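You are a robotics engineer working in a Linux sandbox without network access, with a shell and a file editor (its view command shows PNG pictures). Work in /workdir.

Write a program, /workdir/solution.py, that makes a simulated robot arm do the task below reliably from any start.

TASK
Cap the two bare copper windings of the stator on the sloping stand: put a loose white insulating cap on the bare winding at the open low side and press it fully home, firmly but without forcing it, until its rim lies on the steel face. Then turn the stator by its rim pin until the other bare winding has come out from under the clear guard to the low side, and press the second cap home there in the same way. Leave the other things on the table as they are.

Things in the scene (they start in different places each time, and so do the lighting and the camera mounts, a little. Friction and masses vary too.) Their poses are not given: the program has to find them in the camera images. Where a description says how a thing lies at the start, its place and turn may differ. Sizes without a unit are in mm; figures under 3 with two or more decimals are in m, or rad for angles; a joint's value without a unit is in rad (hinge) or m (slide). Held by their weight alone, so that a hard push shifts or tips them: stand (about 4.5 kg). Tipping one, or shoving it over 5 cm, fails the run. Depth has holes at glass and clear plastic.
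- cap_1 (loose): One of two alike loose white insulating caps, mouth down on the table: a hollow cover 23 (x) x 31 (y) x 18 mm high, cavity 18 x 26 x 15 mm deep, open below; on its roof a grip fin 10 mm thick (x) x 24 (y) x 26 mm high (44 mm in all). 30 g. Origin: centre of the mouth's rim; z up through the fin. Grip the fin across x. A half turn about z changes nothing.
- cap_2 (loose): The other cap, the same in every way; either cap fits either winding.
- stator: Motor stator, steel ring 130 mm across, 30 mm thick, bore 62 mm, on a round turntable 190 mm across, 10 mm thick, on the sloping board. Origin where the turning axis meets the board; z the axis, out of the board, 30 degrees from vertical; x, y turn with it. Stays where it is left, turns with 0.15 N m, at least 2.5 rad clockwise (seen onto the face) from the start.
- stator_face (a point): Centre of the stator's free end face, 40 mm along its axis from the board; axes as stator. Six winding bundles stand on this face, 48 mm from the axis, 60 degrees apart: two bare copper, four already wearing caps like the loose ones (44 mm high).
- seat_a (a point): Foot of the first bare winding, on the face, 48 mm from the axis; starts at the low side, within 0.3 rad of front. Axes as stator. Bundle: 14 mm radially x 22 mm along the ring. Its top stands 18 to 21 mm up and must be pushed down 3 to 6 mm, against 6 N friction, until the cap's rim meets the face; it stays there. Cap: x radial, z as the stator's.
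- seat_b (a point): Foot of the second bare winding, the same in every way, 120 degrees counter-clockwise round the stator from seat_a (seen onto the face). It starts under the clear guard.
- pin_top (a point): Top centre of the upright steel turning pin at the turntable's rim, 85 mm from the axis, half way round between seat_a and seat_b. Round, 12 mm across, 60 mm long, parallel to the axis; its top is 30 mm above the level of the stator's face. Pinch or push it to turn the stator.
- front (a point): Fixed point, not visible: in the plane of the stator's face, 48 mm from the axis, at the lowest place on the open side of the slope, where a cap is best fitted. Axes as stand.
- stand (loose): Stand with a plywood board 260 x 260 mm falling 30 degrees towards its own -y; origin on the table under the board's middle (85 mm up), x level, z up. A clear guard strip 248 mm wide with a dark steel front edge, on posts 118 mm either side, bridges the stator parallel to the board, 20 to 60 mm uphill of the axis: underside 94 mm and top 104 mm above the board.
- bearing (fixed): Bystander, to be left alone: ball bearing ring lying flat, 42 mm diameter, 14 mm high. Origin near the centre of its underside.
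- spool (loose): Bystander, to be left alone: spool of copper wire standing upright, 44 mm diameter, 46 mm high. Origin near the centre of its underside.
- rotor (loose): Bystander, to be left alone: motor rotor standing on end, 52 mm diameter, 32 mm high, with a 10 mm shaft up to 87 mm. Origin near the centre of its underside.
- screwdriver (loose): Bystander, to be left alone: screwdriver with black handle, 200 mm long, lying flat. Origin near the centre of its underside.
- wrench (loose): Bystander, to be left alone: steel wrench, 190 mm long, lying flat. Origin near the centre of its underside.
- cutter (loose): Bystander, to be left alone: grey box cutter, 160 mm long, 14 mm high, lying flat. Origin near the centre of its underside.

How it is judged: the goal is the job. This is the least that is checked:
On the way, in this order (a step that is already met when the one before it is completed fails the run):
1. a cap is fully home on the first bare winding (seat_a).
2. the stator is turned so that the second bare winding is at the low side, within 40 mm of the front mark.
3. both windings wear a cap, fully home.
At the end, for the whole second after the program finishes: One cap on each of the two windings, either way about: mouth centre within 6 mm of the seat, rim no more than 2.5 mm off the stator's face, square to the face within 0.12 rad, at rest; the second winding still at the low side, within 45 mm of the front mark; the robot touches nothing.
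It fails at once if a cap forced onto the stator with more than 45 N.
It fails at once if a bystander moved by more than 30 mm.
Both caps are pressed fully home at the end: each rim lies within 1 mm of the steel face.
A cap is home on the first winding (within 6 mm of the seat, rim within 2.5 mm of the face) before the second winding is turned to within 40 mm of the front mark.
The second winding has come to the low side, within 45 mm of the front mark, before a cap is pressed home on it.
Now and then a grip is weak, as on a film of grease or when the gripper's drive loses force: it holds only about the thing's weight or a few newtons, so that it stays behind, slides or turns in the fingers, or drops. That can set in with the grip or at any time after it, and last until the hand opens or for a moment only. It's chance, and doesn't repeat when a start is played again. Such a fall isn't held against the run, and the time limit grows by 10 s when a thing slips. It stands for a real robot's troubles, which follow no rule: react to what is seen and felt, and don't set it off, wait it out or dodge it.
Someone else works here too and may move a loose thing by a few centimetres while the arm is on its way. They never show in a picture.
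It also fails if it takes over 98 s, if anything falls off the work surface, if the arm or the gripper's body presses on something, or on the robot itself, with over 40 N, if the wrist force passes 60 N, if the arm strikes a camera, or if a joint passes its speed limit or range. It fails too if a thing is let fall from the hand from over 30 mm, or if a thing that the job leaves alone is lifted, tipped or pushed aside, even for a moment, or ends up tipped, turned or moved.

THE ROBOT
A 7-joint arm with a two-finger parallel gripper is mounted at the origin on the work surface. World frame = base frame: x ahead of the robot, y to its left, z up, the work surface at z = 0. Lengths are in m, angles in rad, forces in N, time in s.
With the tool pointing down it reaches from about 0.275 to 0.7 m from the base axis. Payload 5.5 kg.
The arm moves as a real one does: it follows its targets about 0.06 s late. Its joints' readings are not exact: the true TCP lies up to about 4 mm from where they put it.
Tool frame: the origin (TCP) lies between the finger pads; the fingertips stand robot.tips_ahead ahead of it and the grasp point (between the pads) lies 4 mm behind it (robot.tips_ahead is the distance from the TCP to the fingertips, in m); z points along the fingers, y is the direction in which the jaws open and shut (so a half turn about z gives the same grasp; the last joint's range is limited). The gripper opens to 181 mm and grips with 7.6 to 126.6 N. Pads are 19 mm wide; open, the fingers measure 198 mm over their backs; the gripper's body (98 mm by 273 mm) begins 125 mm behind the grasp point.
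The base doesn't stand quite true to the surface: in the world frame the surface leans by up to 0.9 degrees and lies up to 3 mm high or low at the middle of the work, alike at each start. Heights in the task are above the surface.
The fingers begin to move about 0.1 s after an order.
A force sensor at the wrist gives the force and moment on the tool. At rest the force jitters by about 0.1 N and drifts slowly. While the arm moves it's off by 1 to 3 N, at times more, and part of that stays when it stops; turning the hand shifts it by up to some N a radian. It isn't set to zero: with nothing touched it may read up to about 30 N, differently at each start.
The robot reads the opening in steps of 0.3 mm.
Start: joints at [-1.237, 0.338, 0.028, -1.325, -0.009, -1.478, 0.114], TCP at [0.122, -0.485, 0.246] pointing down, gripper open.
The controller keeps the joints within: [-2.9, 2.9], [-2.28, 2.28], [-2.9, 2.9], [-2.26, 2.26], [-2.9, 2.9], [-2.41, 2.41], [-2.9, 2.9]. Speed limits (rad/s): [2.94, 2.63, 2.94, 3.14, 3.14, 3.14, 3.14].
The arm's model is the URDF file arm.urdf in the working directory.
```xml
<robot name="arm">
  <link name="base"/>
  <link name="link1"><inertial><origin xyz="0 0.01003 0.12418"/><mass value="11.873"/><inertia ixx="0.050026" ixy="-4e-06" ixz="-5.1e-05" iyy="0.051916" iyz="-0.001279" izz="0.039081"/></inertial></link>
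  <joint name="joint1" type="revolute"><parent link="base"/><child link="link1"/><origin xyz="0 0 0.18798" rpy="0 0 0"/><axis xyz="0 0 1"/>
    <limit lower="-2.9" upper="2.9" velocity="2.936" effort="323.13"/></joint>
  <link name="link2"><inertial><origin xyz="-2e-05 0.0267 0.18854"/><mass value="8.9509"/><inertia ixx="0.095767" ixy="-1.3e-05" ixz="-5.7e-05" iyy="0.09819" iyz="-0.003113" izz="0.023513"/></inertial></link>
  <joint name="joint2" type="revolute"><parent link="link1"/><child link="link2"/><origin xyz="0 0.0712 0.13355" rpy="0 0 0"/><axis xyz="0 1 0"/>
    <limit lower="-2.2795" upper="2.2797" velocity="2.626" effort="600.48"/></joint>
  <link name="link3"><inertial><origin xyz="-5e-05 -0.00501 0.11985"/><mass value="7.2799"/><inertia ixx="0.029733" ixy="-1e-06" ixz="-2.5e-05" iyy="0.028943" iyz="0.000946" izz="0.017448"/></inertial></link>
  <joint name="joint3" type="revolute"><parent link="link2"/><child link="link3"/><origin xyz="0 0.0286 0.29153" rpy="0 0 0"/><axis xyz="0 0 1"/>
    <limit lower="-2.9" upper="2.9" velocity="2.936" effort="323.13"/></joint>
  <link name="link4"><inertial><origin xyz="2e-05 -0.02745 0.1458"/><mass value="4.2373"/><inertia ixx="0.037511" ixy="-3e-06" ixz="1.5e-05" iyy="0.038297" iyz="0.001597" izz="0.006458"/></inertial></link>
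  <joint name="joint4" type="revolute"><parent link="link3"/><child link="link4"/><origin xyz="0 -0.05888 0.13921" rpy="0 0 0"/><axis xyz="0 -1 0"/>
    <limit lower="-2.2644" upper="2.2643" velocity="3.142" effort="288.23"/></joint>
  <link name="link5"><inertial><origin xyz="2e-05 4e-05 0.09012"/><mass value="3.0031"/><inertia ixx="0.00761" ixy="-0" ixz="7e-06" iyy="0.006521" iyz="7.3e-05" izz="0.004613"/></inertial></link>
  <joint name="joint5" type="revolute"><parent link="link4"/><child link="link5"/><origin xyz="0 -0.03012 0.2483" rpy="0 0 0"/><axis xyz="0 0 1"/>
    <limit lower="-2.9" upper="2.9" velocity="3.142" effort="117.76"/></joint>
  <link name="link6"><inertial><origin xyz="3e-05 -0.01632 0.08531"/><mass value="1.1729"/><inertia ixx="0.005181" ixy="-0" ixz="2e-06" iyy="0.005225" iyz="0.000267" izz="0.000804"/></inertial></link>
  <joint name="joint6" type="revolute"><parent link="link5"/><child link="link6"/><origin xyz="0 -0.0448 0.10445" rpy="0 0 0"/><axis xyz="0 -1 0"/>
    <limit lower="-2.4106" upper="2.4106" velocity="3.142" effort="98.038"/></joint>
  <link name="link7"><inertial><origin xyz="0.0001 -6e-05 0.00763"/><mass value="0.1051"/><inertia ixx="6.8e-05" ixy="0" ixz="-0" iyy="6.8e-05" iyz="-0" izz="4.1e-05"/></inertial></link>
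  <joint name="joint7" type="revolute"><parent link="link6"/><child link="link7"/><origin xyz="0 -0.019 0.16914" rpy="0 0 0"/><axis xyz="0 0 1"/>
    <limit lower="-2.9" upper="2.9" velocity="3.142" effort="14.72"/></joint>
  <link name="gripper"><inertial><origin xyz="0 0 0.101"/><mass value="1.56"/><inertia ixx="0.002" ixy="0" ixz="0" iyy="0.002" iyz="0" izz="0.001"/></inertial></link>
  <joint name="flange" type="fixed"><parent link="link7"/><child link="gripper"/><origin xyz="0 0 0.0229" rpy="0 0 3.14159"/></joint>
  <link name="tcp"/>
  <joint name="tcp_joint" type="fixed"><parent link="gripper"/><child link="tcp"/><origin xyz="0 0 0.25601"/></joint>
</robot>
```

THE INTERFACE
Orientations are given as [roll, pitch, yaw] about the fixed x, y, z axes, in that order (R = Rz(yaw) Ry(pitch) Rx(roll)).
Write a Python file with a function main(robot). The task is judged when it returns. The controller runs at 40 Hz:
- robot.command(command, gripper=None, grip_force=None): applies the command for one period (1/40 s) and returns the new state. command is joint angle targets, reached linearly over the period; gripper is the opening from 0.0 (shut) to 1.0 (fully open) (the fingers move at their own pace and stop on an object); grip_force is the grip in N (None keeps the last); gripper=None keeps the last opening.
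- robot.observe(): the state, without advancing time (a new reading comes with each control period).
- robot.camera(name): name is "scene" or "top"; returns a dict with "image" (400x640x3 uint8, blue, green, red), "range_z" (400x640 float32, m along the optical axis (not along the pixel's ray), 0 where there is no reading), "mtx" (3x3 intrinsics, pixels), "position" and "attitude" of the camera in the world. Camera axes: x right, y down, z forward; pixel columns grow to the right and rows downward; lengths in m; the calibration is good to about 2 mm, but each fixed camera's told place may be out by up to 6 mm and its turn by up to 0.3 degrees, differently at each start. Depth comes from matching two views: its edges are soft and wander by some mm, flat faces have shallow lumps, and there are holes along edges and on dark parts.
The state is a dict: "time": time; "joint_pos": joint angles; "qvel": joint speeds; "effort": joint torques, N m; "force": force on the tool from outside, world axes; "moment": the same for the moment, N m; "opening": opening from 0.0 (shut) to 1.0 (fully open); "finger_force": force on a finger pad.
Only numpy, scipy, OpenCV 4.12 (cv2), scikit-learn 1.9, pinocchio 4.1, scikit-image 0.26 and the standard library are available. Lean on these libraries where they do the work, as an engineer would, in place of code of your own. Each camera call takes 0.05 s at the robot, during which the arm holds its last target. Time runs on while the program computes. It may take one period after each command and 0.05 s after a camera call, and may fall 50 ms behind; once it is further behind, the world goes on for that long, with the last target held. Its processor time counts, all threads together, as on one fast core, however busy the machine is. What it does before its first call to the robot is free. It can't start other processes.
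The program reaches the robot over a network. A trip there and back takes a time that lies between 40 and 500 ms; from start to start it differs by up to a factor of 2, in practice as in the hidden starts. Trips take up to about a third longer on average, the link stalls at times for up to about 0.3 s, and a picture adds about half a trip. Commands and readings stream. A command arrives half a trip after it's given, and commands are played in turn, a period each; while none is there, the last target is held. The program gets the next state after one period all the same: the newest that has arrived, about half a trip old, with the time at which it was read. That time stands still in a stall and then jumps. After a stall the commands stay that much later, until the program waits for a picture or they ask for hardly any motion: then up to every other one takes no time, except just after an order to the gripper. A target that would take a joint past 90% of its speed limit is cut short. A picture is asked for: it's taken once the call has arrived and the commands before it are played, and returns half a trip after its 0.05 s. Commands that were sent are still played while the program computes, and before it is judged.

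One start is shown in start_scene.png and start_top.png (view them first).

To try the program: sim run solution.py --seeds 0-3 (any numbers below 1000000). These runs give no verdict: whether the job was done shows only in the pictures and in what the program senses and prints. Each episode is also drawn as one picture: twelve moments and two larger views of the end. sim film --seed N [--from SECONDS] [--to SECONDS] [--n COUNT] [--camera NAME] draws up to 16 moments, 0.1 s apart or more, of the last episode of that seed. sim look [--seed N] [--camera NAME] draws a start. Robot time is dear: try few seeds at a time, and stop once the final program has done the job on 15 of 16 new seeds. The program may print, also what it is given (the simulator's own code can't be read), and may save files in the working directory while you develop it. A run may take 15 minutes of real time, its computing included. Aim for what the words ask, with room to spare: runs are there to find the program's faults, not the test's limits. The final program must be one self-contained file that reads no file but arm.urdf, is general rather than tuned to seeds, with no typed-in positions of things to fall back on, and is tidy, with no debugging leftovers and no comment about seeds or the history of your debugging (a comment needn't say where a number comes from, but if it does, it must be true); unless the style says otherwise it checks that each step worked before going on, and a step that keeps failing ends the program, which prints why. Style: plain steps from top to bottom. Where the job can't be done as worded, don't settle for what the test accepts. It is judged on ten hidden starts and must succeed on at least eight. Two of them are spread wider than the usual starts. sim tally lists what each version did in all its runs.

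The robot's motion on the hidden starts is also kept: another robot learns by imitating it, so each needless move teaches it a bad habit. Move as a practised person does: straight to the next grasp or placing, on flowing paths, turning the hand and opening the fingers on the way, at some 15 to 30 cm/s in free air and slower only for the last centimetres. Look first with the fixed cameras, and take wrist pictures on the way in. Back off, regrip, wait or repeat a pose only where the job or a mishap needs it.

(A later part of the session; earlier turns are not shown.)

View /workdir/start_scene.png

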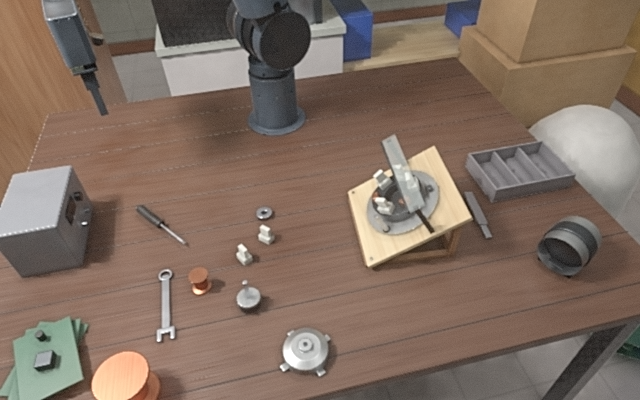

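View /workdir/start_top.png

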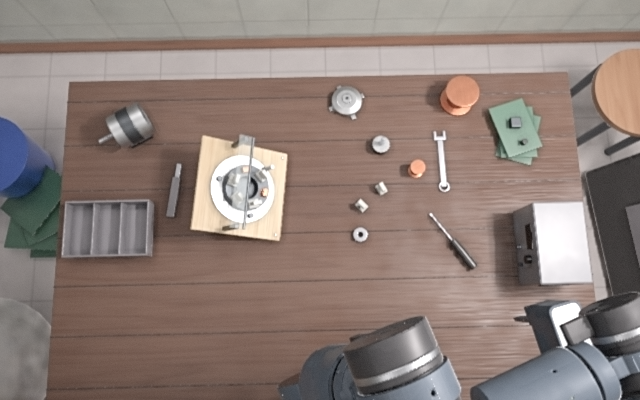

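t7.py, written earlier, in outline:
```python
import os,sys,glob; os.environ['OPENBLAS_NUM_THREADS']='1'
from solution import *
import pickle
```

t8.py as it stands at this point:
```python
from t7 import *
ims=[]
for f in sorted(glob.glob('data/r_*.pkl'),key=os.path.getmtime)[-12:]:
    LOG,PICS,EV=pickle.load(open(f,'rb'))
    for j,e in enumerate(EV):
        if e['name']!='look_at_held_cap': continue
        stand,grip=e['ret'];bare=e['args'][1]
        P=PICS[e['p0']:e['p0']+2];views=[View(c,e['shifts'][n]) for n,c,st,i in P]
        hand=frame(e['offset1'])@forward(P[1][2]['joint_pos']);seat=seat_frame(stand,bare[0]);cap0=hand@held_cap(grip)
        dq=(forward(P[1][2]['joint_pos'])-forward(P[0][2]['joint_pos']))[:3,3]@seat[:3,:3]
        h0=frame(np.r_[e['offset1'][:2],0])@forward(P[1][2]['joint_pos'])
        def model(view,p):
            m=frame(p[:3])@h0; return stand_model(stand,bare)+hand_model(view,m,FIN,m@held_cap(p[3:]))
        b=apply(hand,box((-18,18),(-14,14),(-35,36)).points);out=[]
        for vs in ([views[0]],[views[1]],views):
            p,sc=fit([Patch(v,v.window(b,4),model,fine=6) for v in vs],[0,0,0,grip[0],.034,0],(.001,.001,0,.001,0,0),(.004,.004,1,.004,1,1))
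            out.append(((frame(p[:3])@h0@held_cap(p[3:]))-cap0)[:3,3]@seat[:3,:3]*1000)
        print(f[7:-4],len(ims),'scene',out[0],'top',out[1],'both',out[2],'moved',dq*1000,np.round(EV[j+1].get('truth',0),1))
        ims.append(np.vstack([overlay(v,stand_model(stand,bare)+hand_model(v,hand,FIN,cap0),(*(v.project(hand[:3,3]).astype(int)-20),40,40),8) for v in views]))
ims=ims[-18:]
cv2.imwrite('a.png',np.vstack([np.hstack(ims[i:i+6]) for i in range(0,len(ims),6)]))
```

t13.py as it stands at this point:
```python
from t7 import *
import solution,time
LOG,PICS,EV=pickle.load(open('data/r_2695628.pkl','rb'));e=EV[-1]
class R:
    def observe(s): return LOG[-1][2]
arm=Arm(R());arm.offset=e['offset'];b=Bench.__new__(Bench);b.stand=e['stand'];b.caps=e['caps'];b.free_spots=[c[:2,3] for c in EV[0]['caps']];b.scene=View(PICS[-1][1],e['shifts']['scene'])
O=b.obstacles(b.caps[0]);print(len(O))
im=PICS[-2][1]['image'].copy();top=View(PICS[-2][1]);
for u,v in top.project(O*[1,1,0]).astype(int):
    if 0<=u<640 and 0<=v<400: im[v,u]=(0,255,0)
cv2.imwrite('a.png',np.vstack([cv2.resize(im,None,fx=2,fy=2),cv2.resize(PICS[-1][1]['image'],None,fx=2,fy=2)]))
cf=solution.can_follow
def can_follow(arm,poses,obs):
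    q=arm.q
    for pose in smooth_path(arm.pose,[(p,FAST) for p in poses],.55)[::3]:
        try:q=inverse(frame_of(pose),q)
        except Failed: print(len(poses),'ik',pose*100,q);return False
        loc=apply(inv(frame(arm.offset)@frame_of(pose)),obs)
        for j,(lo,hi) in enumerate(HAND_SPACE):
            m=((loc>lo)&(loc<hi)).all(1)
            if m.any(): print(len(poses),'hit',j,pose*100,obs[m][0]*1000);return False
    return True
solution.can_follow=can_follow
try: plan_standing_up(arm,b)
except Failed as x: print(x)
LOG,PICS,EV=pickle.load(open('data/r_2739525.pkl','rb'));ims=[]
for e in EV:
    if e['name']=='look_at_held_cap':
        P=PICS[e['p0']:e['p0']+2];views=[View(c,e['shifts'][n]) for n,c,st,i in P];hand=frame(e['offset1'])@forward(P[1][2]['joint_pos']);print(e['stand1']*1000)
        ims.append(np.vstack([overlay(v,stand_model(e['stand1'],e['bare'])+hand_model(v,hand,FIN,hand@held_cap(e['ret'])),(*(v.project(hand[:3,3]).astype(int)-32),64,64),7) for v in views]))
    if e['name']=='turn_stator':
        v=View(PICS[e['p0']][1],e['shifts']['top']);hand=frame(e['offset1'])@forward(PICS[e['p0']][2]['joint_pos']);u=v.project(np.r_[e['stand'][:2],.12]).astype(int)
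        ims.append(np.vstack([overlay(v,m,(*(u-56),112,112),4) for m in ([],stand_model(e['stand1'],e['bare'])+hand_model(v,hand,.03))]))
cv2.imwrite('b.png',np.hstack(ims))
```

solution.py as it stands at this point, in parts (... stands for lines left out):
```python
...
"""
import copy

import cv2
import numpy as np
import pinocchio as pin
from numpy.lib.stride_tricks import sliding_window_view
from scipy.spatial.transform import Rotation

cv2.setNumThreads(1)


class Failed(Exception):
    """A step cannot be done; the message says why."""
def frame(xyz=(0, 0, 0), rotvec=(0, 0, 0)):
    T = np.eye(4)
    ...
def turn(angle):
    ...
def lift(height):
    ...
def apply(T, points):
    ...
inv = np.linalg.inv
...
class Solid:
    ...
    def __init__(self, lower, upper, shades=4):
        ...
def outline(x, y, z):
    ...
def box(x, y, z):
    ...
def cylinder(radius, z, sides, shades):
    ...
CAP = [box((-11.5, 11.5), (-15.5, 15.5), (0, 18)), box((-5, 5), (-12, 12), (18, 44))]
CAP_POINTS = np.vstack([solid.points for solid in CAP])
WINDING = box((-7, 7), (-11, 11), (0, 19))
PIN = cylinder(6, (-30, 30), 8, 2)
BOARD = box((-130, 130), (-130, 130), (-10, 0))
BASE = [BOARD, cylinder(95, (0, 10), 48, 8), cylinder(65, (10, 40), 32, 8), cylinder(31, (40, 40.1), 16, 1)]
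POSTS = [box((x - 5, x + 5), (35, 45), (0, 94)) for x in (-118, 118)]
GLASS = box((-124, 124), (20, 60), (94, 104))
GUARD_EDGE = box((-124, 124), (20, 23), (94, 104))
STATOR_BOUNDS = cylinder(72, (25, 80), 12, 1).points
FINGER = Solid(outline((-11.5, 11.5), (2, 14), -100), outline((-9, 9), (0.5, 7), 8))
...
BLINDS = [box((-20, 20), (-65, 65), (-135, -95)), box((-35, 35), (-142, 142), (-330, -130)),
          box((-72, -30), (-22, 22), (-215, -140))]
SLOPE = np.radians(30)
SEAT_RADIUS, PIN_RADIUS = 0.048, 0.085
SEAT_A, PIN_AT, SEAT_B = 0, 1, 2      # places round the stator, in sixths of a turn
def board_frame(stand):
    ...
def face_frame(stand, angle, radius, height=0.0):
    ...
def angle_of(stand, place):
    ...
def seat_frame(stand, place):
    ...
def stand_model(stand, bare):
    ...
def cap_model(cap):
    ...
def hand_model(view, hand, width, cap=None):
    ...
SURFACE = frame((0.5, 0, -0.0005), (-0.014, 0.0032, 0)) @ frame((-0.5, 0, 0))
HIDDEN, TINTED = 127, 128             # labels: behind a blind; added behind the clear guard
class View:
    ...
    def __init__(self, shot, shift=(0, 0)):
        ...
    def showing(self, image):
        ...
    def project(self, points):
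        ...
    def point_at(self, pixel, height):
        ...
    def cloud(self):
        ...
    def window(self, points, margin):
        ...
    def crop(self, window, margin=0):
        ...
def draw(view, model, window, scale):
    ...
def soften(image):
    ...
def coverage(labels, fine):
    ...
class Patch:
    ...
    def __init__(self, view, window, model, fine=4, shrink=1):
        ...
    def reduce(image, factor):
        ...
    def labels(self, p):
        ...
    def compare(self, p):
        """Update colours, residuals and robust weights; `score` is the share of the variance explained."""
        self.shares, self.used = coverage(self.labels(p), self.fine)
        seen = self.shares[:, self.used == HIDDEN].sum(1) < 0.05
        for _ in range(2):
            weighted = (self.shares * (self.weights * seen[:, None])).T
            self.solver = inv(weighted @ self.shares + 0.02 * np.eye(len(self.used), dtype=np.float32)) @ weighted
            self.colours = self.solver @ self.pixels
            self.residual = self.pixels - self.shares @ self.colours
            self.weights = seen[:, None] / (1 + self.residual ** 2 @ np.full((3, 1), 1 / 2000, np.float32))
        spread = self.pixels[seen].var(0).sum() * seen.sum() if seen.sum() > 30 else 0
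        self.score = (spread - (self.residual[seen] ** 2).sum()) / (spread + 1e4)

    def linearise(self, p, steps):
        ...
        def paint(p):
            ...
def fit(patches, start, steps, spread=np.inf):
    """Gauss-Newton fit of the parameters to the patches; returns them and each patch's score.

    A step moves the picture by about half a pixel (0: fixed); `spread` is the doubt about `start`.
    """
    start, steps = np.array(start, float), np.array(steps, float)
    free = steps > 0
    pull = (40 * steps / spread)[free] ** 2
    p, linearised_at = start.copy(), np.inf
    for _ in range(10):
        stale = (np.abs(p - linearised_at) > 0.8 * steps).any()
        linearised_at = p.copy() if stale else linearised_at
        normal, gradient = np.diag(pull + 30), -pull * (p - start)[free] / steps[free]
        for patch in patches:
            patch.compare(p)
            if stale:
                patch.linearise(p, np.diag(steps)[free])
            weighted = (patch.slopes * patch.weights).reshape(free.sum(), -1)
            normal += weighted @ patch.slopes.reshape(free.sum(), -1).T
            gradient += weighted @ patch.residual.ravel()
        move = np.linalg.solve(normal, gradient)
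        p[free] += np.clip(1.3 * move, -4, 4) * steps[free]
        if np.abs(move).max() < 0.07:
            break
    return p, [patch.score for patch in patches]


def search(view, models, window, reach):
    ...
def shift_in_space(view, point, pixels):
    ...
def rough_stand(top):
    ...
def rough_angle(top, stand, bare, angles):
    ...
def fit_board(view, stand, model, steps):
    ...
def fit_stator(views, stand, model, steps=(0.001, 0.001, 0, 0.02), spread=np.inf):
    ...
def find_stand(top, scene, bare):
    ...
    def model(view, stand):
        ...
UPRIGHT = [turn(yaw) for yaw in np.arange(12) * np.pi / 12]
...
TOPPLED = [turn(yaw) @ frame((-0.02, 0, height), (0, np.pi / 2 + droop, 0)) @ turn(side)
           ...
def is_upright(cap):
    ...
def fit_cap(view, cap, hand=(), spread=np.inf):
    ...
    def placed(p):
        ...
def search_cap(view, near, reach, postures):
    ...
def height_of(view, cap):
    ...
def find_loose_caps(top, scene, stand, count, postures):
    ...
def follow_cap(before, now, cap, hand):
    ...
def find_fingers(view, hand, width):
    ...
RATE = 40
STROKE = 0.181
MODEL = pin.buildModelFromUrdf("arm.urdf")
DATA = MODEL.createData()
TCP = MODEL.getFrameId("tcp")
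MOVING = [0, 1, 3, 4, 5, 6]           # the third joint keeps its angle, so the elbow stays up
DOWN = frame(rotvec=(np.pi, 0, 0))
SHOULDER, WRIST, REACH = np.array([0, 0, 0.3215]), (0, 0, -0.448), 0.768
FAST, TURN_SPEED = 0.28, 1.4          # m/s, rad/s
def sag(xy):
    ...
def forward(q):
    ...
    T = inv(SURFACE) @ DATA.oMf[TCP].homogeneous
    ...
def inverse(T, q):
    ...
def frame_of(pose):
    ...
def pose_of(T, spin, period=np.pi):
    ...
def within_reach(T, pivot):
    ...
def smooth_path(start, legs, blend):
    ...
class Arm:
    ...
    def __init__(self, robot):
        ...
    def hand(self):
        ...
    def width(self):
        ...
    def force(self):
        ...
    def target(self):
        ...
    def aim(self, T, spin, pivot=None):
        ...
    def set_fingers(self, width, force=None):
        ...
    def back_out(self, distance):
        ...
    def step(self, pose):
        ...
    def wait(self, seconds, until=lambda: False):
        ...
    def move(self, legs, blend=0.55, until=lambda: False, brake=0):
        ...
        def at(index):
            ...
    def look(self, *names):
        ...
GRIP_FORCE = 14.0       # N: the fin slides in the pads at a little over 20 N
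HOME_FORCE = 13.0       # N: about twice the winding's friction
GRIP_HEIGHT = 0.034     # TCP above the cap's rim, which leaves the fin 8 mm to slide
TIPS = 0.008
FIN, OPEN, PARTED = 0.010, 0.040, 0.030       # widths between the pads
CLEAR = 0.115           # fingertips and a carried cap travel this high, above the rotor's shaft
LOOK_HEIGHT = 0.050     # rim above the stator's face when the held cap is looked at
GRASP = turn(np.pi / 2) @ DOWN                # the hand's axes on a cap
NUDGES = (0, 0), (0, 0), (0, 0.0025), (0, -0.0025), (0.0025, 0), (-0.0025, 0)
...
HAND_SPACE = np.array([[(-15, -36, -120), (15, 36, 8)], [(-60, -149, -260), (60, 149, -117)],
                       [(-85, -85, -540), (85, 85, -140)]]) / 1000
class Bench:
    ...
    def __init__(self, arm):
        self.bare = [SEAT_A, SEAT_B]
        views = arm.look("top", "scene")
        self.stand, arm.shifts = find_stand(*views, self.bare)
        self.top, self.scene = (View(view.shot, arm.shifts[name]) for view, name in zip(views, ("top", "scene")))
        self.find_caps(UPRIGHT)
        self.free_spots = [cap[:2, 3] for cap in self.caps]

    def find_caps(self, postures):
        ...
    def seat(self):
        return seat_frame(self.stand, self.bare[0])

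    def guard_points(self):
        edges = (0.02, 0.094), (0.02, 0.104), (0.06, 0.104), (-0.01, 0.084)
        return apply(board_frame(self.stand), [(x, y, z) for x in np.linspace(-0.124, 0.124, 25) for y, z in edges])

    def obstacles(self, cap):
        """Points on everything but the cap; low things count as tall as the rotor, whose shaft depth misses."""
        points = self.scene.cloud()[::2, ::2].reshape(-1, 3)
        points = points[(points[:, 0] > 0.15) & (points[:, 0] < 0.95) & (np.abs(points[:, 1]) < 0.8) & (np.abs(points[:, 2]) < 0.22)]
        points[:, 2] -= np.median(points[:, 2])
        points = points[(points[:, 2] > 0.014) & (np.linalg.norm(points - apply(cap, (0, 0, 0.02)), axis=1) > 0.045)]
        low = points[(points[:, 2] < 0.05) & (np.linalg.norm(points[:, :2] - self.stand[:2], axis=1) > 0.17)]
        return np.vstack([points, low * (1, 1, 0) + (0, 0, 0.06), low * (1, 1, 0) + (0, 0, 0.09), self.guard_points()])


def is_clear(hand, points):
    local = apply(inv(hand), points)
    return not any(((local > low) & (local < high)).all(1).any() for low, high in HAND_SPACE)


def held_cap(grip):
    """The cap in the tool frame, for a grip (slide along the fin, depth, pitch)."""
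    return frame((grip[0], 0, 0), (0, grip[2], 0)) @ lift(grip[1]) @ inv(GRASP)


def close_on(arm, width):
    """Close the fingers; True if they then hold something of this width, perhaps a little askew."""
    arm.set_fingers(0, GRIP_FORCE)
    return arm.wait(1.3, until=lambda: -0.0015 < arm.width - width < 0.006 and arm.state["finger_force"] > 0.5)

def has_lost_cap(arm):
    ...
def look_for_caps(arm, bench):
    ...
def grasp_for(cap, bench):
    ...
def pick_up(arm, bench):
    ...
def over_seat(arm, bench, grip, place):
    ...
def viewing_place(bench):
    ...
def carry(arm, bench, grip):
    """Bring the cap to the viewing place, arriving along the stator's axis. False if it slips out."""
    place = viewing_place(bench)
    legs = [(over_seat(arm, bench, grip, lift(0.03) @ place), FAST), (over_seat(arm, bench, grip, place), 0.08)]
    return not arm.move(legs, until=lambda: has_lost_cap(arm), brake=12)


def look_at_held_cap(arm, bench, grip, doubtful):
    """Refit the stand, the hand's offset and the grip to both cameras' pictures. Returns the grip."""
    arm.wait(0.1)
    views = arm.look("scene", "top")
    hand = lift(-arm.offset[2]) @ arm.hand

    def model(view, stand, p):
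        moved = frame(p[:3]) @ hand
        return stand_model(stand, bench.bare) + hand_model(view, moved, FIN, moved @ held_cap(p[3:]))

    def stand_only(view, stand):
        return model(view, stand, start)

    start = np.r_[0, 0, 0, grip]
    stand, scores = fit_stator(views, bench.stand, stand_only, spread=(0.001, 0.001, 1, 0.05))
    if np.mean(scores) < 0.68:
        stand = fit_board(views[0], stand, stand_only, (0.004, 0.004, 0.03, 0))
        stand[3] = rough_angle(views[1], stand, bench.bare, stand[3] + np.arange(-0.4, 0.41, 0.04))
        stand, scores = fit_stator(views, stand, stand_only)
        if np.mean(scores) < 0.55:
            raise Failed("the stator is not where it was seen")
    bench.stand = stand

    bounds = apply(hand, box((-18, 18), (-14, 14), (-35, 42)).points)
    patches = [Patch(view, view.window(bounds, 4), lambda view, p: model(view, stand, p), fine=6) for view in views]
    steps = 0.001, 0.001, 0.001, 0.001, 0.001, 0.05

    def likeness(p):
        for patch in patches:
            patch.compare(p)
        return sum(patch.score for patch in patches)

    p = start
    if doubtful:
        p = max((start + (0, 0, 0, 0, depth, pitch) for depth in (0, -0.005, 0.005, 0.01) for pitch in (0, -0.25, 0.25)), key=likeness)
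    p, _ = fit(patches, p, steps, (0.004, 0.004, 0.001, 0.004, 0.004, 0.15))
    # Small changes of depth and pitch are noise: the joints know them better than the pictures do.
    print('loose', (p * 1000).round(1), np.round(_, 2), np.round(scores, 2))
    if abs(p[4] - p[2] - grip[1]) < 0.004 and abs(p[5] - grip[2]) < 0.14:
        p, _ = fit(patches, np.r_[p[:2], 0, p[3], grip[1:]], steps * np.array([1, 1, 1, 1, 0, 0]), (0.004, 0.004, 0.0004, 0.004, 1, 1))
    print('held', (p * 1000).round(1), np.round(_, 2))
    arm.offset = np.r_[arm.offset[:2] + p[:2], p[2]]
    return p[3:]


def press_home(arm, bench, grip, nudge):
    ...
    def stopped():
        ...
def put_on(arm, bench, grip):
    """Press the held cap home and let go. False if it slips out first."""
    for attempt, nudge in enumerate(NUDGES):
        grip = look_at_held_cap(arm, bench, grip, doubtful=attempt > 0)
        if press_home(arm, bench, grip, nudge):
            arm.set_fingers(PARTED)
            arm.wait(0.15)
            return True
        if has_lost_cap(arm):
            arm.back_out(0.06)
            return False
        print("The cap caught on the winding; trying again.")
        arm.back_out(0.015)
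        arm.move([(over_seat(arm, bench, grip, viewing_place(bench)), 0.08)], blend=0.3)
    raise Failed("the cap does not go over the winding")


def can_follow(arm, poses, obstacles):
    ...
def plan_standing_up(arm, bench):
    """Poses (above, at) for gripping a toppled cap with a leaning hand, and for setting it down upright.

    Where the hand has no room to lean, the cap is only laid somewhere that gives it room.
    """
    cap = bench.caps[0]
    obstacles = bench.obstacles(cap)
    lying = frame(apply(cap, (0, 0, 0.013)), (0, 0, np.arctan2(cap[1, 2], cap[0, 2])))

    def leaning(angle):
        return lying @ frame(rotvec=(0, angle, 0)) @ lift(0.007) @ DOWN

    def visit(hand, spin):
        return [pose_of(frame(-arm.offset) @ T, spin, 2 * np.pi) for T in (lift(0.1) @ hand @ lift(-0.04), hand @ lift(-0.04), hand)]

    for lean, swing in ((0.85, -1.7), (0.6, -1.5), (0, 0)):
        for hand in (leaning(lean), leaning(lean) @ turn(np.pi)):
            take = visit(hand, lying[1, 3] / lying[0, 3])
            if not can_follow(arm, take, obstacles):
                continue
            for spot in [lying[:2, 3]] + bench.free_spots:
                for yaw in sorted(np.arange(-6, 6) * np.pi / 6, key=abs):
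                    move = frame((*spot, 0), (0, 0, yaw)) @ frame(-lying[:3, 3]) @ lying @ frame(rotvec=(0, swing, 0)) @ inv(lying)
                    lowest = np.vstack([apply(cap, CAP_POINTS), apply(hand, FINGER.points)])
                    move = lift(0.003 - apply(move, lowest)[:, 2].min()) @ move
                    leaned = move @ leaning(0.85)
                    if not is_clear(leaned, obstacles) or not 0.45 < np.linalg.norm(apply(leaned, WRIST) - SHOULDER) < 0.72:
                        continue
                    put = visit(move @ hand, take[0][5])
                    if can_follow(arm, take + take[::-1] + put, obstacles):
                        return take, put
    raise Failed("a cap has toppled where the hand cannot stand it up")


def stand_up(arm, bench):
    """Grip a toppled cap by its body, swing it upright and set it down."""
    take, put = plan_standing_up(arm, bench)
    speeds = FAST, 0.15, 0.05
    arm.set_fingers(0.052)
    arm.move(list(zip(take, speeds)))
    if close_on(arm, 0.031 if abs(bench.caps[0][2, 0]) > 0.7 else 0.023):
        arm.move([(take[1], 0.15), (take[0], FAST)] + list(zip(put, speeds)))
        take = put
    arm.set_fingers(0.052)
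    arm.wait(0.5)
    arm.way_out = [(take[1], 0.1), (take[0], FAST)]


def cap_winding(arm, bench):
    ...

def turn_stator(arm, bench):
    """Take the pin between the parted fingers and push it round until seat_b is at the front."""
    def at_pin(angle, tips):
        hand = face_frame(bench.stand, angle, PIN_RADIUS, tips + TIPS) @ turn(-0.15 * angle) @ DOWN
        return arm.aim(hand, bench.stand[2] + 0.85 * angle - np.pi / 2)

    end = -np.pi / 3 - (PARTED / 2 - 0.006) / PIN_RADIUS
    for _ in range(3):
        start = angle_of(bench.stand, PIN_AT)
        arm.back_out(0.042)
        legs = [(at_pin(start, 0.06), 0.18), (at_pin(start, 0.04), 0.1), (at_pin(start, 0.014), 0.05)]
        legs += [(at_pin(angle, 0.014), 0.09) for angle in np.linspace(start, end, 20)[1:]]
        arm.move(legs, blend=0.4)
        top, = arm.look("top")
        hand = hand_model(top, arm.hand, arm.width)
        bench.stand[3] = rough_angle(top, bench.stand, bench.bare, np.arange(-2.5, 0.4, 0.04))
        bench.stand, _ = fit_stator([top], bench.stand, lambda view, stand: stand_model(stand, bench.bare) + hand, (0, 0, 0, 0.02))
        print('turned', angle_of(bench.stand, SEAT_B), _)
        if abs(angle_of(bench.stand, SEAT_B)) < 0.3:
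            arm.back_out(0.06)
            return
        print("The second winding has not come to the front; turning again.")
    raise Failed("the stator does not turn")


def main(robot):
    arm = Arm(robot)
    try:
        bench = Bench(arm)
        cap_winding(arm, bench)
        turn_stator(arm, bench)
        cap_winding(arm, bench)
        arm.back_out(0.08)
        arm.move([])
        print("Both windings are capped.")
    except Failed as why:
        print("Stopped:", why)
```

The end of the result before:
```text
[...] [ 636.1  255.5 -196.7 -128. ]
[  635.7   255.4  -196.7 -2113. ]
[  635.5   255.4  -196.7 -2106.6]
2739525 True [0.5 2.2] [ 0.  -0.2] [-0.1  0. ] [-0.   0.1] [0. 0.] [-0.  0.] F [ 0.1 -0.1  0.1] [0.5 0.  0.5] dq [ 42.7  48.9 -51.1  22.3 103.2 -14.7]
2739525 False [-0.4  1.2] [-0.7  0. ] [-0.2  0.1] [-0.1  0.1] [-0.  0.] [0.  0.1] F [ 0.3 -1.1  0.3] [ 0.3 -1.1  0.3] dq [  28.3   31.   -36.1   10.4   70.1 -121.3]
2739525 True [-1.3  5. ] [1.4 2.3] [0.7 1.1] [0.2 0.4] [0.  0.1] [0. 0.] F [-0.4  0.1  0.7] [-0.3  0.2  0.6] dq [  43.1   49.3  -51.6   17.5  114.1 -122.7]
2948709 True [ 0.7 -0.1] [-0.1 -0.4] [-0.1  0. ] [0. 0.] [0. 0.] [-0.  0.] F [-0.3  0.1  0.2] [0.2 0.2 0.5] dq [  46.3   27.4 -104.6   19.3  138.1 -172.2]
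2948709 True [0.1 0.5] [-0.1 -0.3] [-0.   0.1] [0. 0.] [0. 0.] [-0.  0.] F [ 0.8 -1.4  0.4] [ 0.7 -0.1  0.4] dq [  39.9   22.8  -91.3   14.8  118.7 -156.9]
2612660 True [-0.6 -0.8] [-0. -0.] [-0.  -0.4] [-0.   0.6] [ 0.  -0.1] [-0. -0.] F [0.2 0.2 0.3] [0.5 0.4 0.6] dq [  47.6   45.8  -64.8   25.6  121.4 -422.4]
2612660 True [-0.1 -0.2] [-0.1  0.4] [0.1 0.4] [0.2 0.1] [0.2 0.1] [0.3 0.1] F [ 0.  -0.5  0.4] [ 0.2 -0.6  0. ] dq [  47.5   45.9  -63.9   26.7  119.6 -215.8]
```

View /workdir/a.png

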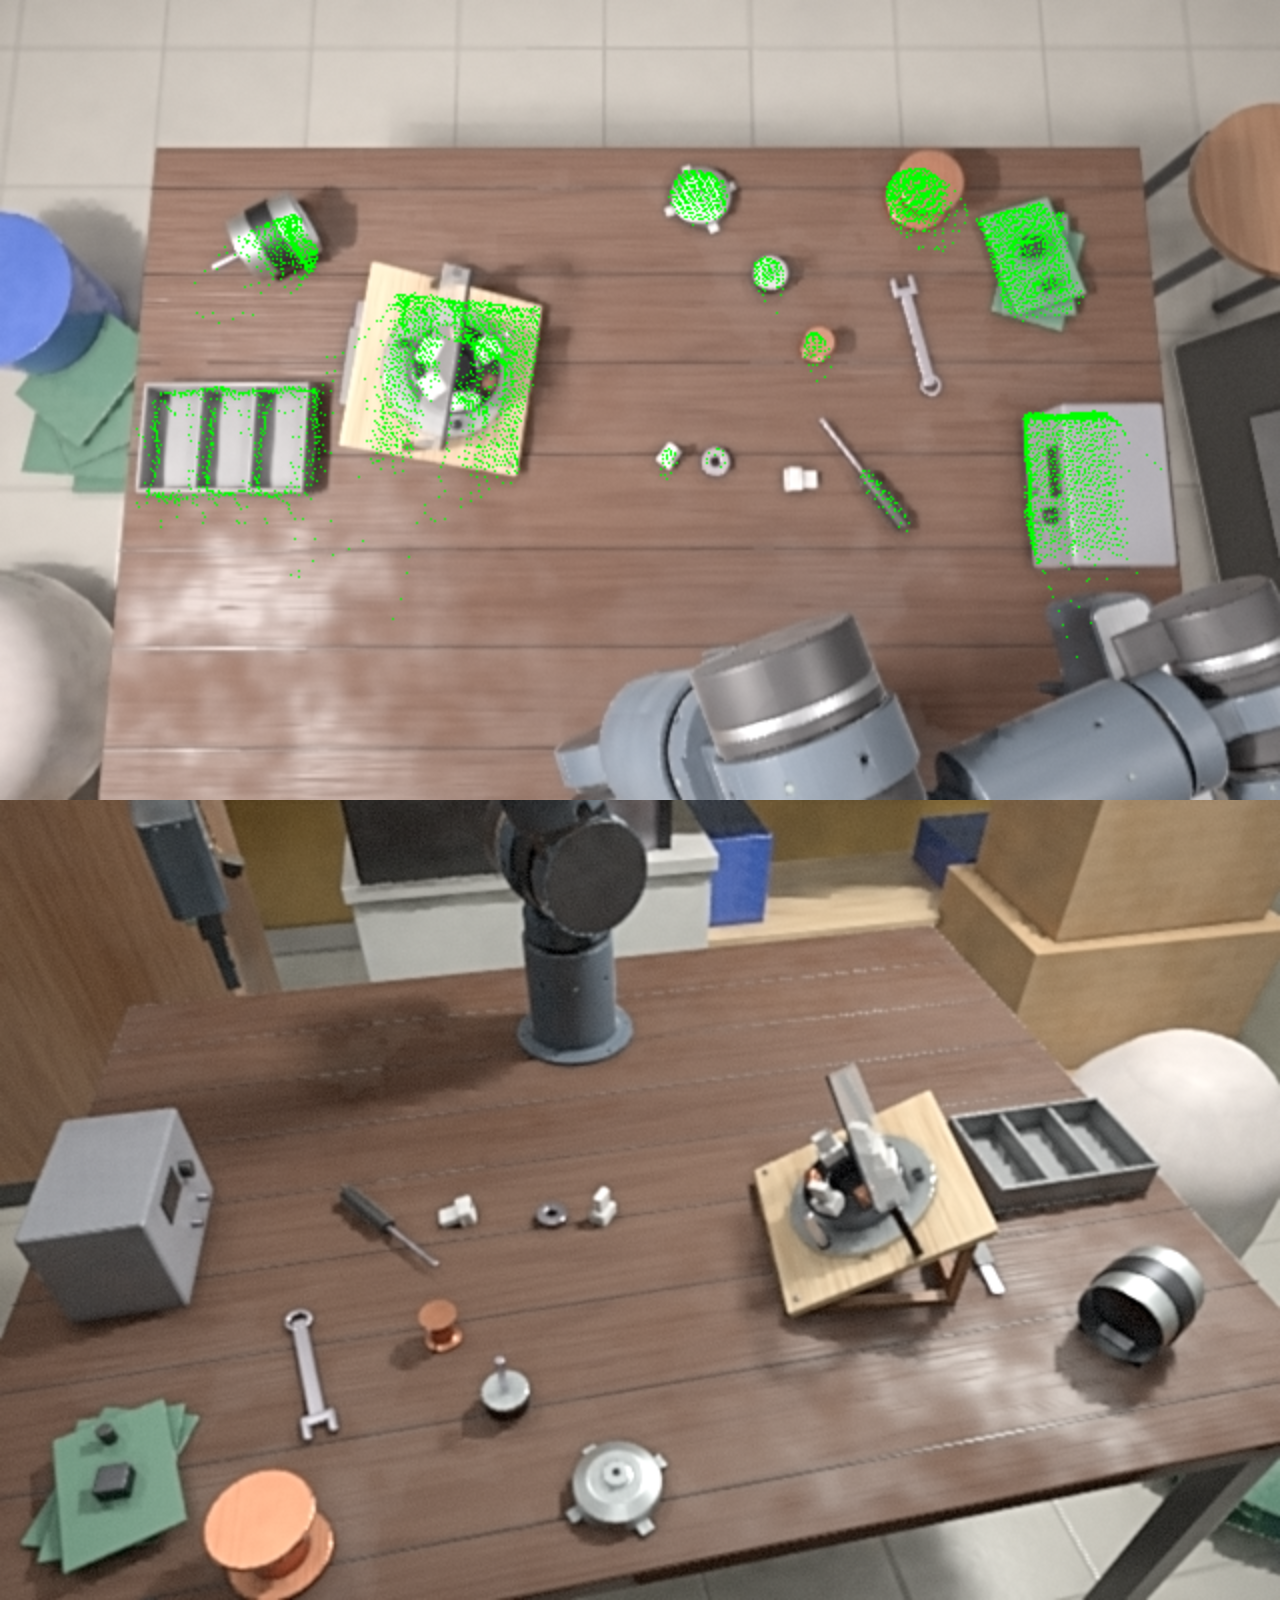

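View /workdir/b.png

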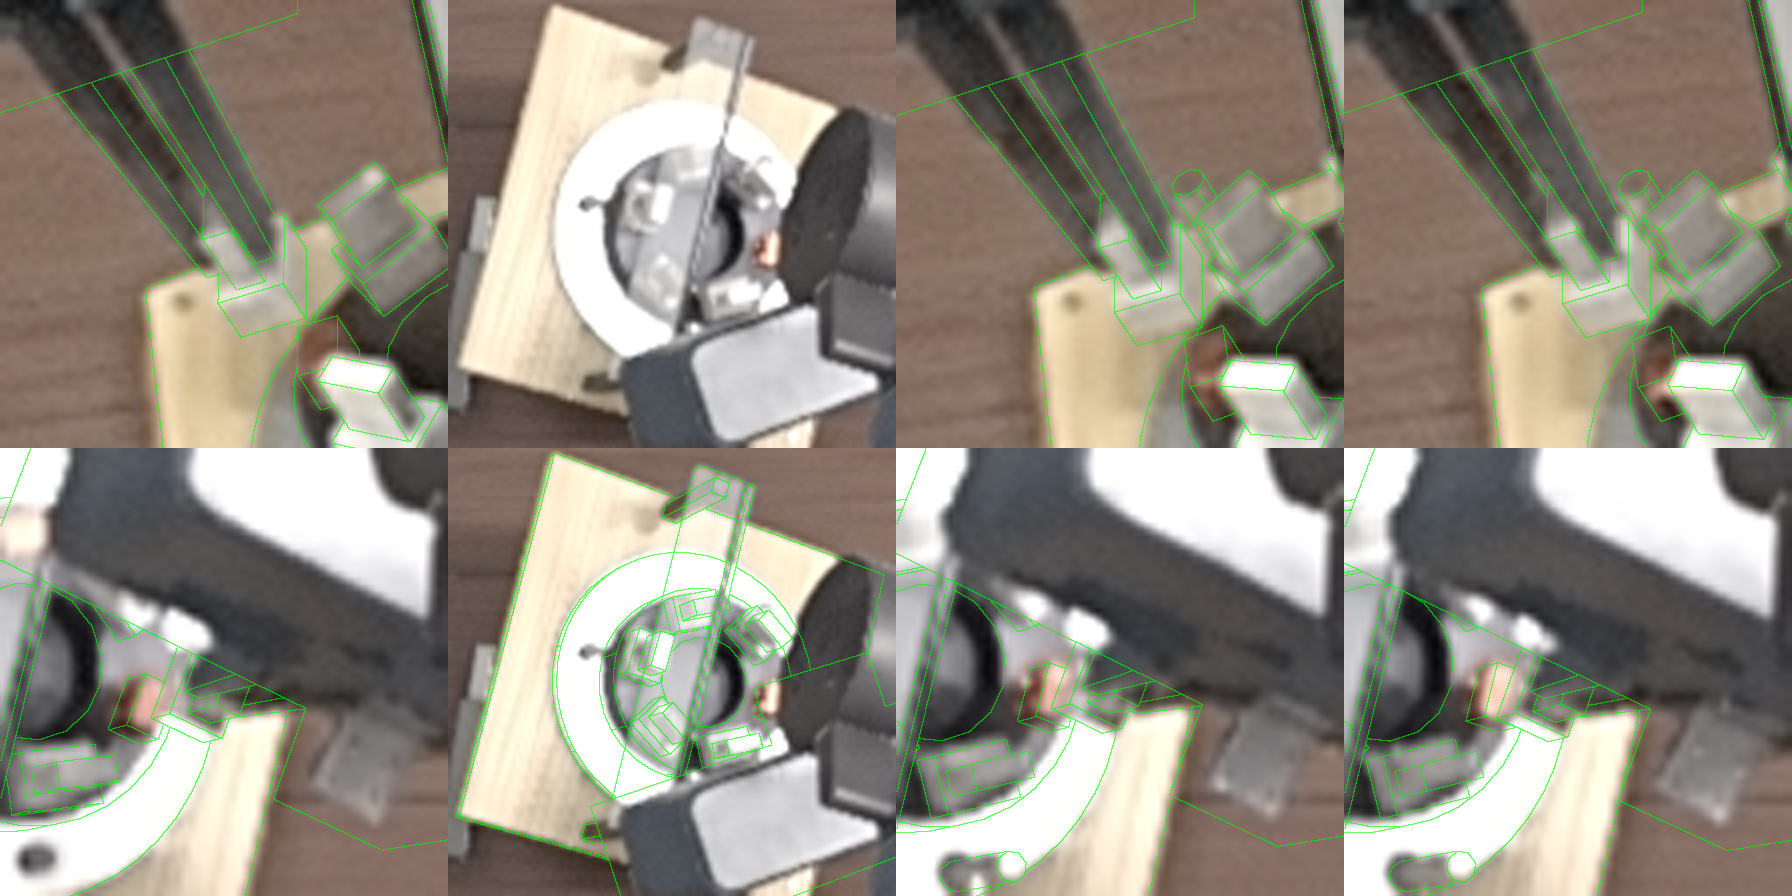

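```bash
cd /workdir; python - <<'E'
s=open('solution.py').read()
s=s.replace("from scipy.spatial.transform","from scipy.spatial import KDTree\nfrom scipy.spatial.transform")
s=s.replace("        self.free_spots = [cap[:2, 3] for cap in self.caps]\n","")
a=s.index("    def obstacles(self"); b=s.index("def is_clear")
s=s[:a]+'''    def obstacles(self, cap):
        """Points on everything but the cap. Depth misses the rotor's shaft, so all its size are given one."""
        points = self.scene.cloud()[::2, ::2].reshape(-1, 3)
        x, y, z = points.T
        points = points[(x > 0.15) & (x < 0.9) & (np.abs(y) < 0.75) & (np.abs(z) < 0.22)]
        points[:, 2] -= np.median(points[:, 2])
        points = points[(points[:, 2] > 0.012) & (np.linalg.norm(points - apply(cap, (0, 0, 0.02)), axis=1) > 0.045)]
        small = points[(np.abs(points[:, 2] - 0.04) < 0.014) & (np.linalg.norm(points[:, :2] - self.stand[:2], axis=1) > 0.17)]
        shafts = [small * (1, 1, 0) + (0, 0, height) for height in (0.06, 0.09)]
        return np.unique(np.round(np.vstack([points, *shafts, self.guard_points()]) / 0.006), axis=0) * 0.006

    def free_spots(self, obstacles):
        """Places on plain table with room round them."""
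        spots = np.mgrid[0.32:0.65:0.05, -0.35:0.3:0.05].reshape(2, -1).T
        spots = spots[KDTree(obstacles[:, :2]).query(spots)[0] > 0.06]
        windows = [self.top.window([(*spot, 0)], 13) for spot in spots]
        return [spot for spot, window in zip(spots, windows) if np.ptp(cv2.blur(self.top.crop(window)[..., 0], (3, 3))) < 45]


'''+s[b:]
s=s.replace('''    def leaning(angle):''','''    spots = sorted(bench.free_spots(obstacles), key=lambda spot: np.linalg.norm(spot - lying[:2, 3]))[:14]

    def leaning(angle):''').replace("np.arctan2(cap[1, 2], cap[0, 2])))\n\n    spots","np.arctan2(cap[1, 2], cap[0, 2])))\n    spots")
s=s.replace("for spot in [lying[:2, 3]] + bench.free_spots:","for spot in spots:")
s=s.replace('''        arm.move([(take[1], 0.15), (take[0], FAST)] + list(zip(put, speeds)))
        take = put
    arm.set_fingers(0.052)
    arm.wait(0.5)
    arm.way_out = [(take[1], 0.1), (take[0], FAST)]
''','''        if arm.move([(take[1], 0.15), (take[0], FAST)] + list(zip(put, speeds)), until=lambda: arm.width < 0.02, brake=10):
            arm.way_out = [(np.r_[arm.pose[:2], max(arm.pose[2], put[0][2]), arm.pose[3:]], 0.16)]
            return
        take = put
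    arm.set_fingers(0.052)
    arm.wait(0.4)
    arm.way_out = [(take[1], 0.1), (take[0], FAST)]
''')
a=s.index("    end = -np.pi / 3 -"); b=s.index("def main")
s=s[:a]+'''    def feel():
        """Note how far round the pin was still felt on the pad; stop if something is in the way."""
        nonlocal felt_at
        x, y, _ = apply(inv(board_frame(bench.stand)), arm.hand[:3, 3])
        if arm.state["finger_force"] > 0.3:
            felt_at = np.arctan2(x, -y)
        return np.linalg.norm(arm.force - free) > 25

    play = (PARTED / 2 - 0.006) / PIN_RADIUS
    end = -np.pi / 3 - play
    for _ in range(3):
        start = felt_at = angle_of(bench.stand, PIN_AT)
        free = arm.force
        arm.set_fingers(PARTED)
        legs = [(at_pin(start, 0.06), 0.2), (at_pin(start, 0.04), 0.1), (at_pin(start, 0.014), 0.05)]
        legs += [(at_pin(angle, 0.014), 0.09) for angle in np.linspace(start, end, 20)[1:]]
        blocked = arm.move(legs, blend=0.4, until=feel) or arm.wait(0.5, until=lambda: feel() or felt_at < end + 0.1) and feel()
        arm.back_out(0.06)
        print('felt', felt_at - end, blocked)
        if not blocked and felt_at < end + 0.1:
            bench.stand[3] = -SEAT_B * np.pi / 3
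            return
        print("The pin was not felt at the end of the turn; looking at the stator.")
        look_for_caps(arm, bench)
        bench.stand[3] = rough_angle(bench.top, bench.stand, bench.bare, np.arange(-2.6, 0.5, 0.04))
        bench.stand, _ = fit_stator([bench.top, bench.scene], bench.stand, lambda view, stand: stand_model(stand, bench.bare))
        if abs(angle_of(bench.stand, SEAT_B)) < 0.3:
            return
        arm.way_out = [(at_pin(angle_of(bench.stand, PIN_AT), 0.12), FAST)]
    raise Failed("the stator does not turn")


def check_capped(arm, bench):
    """Draw back, and see that the last winding shows a cap and not copper."""
    arm.move([])
    views = arm.look("top", "scene")

    def likeness(bare):
        total = 0
        for view in views:
            patch = Patch(view, view.window(apply(seat_frame(bench.stand, SEAT_B), CAP_POINTS), 3),
                          lambda view, _: stand_model(bench.stand, bare) + hand_model(view, arm.hand, arm.width))
            patch.compare(None)
            total += patch.score
        return total

    print('capped', likeness([]), likeness([SEAT_B]))
    if likeness([]) < likeness([SEAT_B]):
        raise Failed("the second cap has not stayed on its winding")


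'''+s[b:]
s=s.replace('''        arm.back_out(0.08)
        arm.move([])
''','''        check_capped(arm, bench)
''').replace('''    arm.move([])
    views = arm.look("top", "scene")

    def likeness(bare)''','''    arm.back_out(0.08)
    arm.move([])
    views = arm.look("top", "scene")

    def likeness(bare)''')
s=s.replace('''            arm.wait(0.15)
            return True''','''            arm.wait(0.15)
            arm.back_out(0.04)
            return True''')
s=s.replace('''        blocked = arm.move(legs, blend=0.4, until=feel) or arm.wait(0.5, until=lambda: feel() or felt_at < end + 0.1) and feel()
''','''        blocked = arm.move(legs, blend=0.4, until=feel)
        if not blocked:
            arm.wait(0.8, until=lambda: feel() or felt_at < end + 0.1)
''')
s=s.replace('''            weighted = (patch.slopes * patch.weights).reshape''','''            weighted = (patch.slopes * (patch.weights * patch.trust)).reshape''')
s=s.replace('''        spread = self.pixels[seen]''','''        self.trust = 500 / (250 + (self.weights * self.residual ** 2).sum() / (self.weights.sum() + 1))
        spread = self.pixels[seen]''')
open('solution.py','w').write(s)
E
sed -i "s/b.free_spots=\[c\[:2,3\] for c in EV\[0\]\['caps'\]\];/b.top=View(PICS[-2][1],e['shifts']['top']);/; s/^try: plan_standing_up(arm,b)/print(len(b.free_spots(O)));t=time.time()\ntry: print(np.array(plan_standing_up(arm,b))*100,time.time()-t)/" t13.py; python t13.py | head -40
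cat > t8.py <<'E'
from t7 import *
import solution
for f in sorted(glob.glob('data/r_*.pkl'),key=os.path.getmtime)[-9:]:
    LOG,PICS,EV=pickle.load(open(f,'rb'))
    for j,e in enumerate(EV):
        if e['name']!='look_at_held_cap' or 'stand1' not in e: continue
        stand,grip,bare=e['stand1'],e['ret'],e['bare']
        P=PICS[e['p0']:e['p0']+2];views=[View(c,e['shifts'][n]) for n,c,st,i in P]
        hand=frame(e['offset1'])@forward(P[1][2]['joint_pos']);seat=seat_frame(stand,bare[0]);cap0=hand@held_cap(grip)
        h0=frame(np.r_[e['offset1'][:2],0])@forward(P[1][2]['joint_pos'])
        def model(view,p):
            m=frame(p[:3])@h0; return stand_model(stand,bare)+hand_model(view,m,FIN,m@held_cap(p[3:]))
        b=apply(hand,box((-18,18),(-14,14),(-35,42)).points);out=[]
        for vs in ([views[0]],[views[1]],views):
            PP=[Patch(v,v.window(b,4),model,fine=6) for v in vs]
            p,sc=fit(PP,[0,0,0,grip[0],.034,0],(.001,.001,.001,.001,0,0),(.004,.004,.0004,.004,1,1))
            out.append(((frame(p[:3])@h0@held_cap(p[3:]))-cap0)[:3,3]@seat[:3,:3]*1000)
        print(f[7:-4],'scene',out[0],'top',out[1],'both',out[2],[round(float(x.trust),2) for x in PP],EV[j+1].get('ret'))
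E
python t8.py
```

```text
8261
40
3 hit 1 [  42.5  -24.2    4.5   85.     0.8 -156.1] [ 372. -366.   90.]
3 hit 1 [ 42.5 -24.3   4.8  85.    0.8 158. ] [ 372. -366.   90.]
3 hit 1 [  42.4  -22.2    2.1   60.     0.6 -156.1] [ 402. -342.   90.]
3 hit 1 [ 42.4 -22.3   2.3  60.    0.6 158. ] [ 402. -342.   90.]
[[[  42.4  -21.6   15.9   -0.     0.  -156.1]
  [  42.4  -21.6    5.9   -0.     0.  -156.1]
  [  42.4  -21.6    1.9   -0.     0.  -156.1]]

 [[  32.4  -19.7   16.2   -0.    -0.     0.9]
  [  32.4  -19.7    6.2   -0.    -0.     0.9]
  [  32.4  -19.7    2.2   -0.    -0.     0.9]]] 0.42306041717529297
[ 636.1  255.5 -196.7 -128. ]
[  635.7   255.4  -196.7 -2113. ]
[  635.5   255.4  -196.7 -2106.6]
2505119 scene [ 0.7 -1.2 -0.5] top [-0.1  0.1 -0.3] both [ 0.  0. -0.] [0.89, 0.81] True
2505119 scene [-0.2 -0.2 -0.1] top [ 0.5  1.2 -0.1] both [-0.   0.4 -0. ] [0.84, 0.77] True
2897950 scene [ 0.9 -1.7 -0.4] top [-0.1  0.6 -0.7] both [-0.1 -0.1  0.1] [0.75, 1.01] True
2897950 scene [ 0.2 -1.9 -0.7] top [ 0.5  1.9 -0.6] both [ 0.1  0.4 -0.1] [0.69, 0.98] True
2924562 scene [ 0.5 -0.8 -0.7] top [ 0.4  0.7 -0.5] both [ 0.   0.1 -0.1] [0.65, 0.77] True
2924562 scene [-0.  -0.3 -0.3] top [ 0.5  0.2 -0.1] both [ 0.   0.  -0.1] [0.59, 0.71] True
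2657036 scene [ 0.2 -0.8 -0.3] top [ 0.3  0.3 -0.3] both [-0. -0.  0.] [0.77, 0.94] True
2657036 scene [ 0.3 -0.8 -0.5] top [ 0.1  0.4 -0.5] both [-0.   0.1  0. ] [0.84, 0.99] True
2739525 scene [-0.1  1.3 -0.1] top [-0.1 -0.2 -0.1] both [-0.   0.6 -0.1] [0.9, 0.67] True
2739525 scene [-0.1 -0.1 -0.1] top [1.1 0.9 0.6] both [-0.1  0.1 -0. ] [0.87, 0.48] False
2739525 scene [ 0.  -0.3 -0.2] top [ 0.6 -0.2  0.4] both [-0.  0. -0.] [0.84, 0.55] True
2948709 scene [ 0.  -1.  -0.4] top [-0.1  0.5 -0.5] both [-0.  -0.3 -0.1] [0.7, 0.69] True
2948709 scene [-0.1 -0.7 -0.2] top [-0.1  1.4 -0.4] both [-0.1 -0.2 -0. ] [0.71, 0.66] True
2612660 scene [ 0.  -1.3 -0. ] top [-1.   0.1 -0.8] both [-0.1 -0.2 -0.1] [0.83, 0.97] True
2612660 scene [ 0.4 -1.8 -0.1] top [-0.5  0.1 -0.8] both [-0.1 -0.1 -0.2] [0.86, 1.07] True
```

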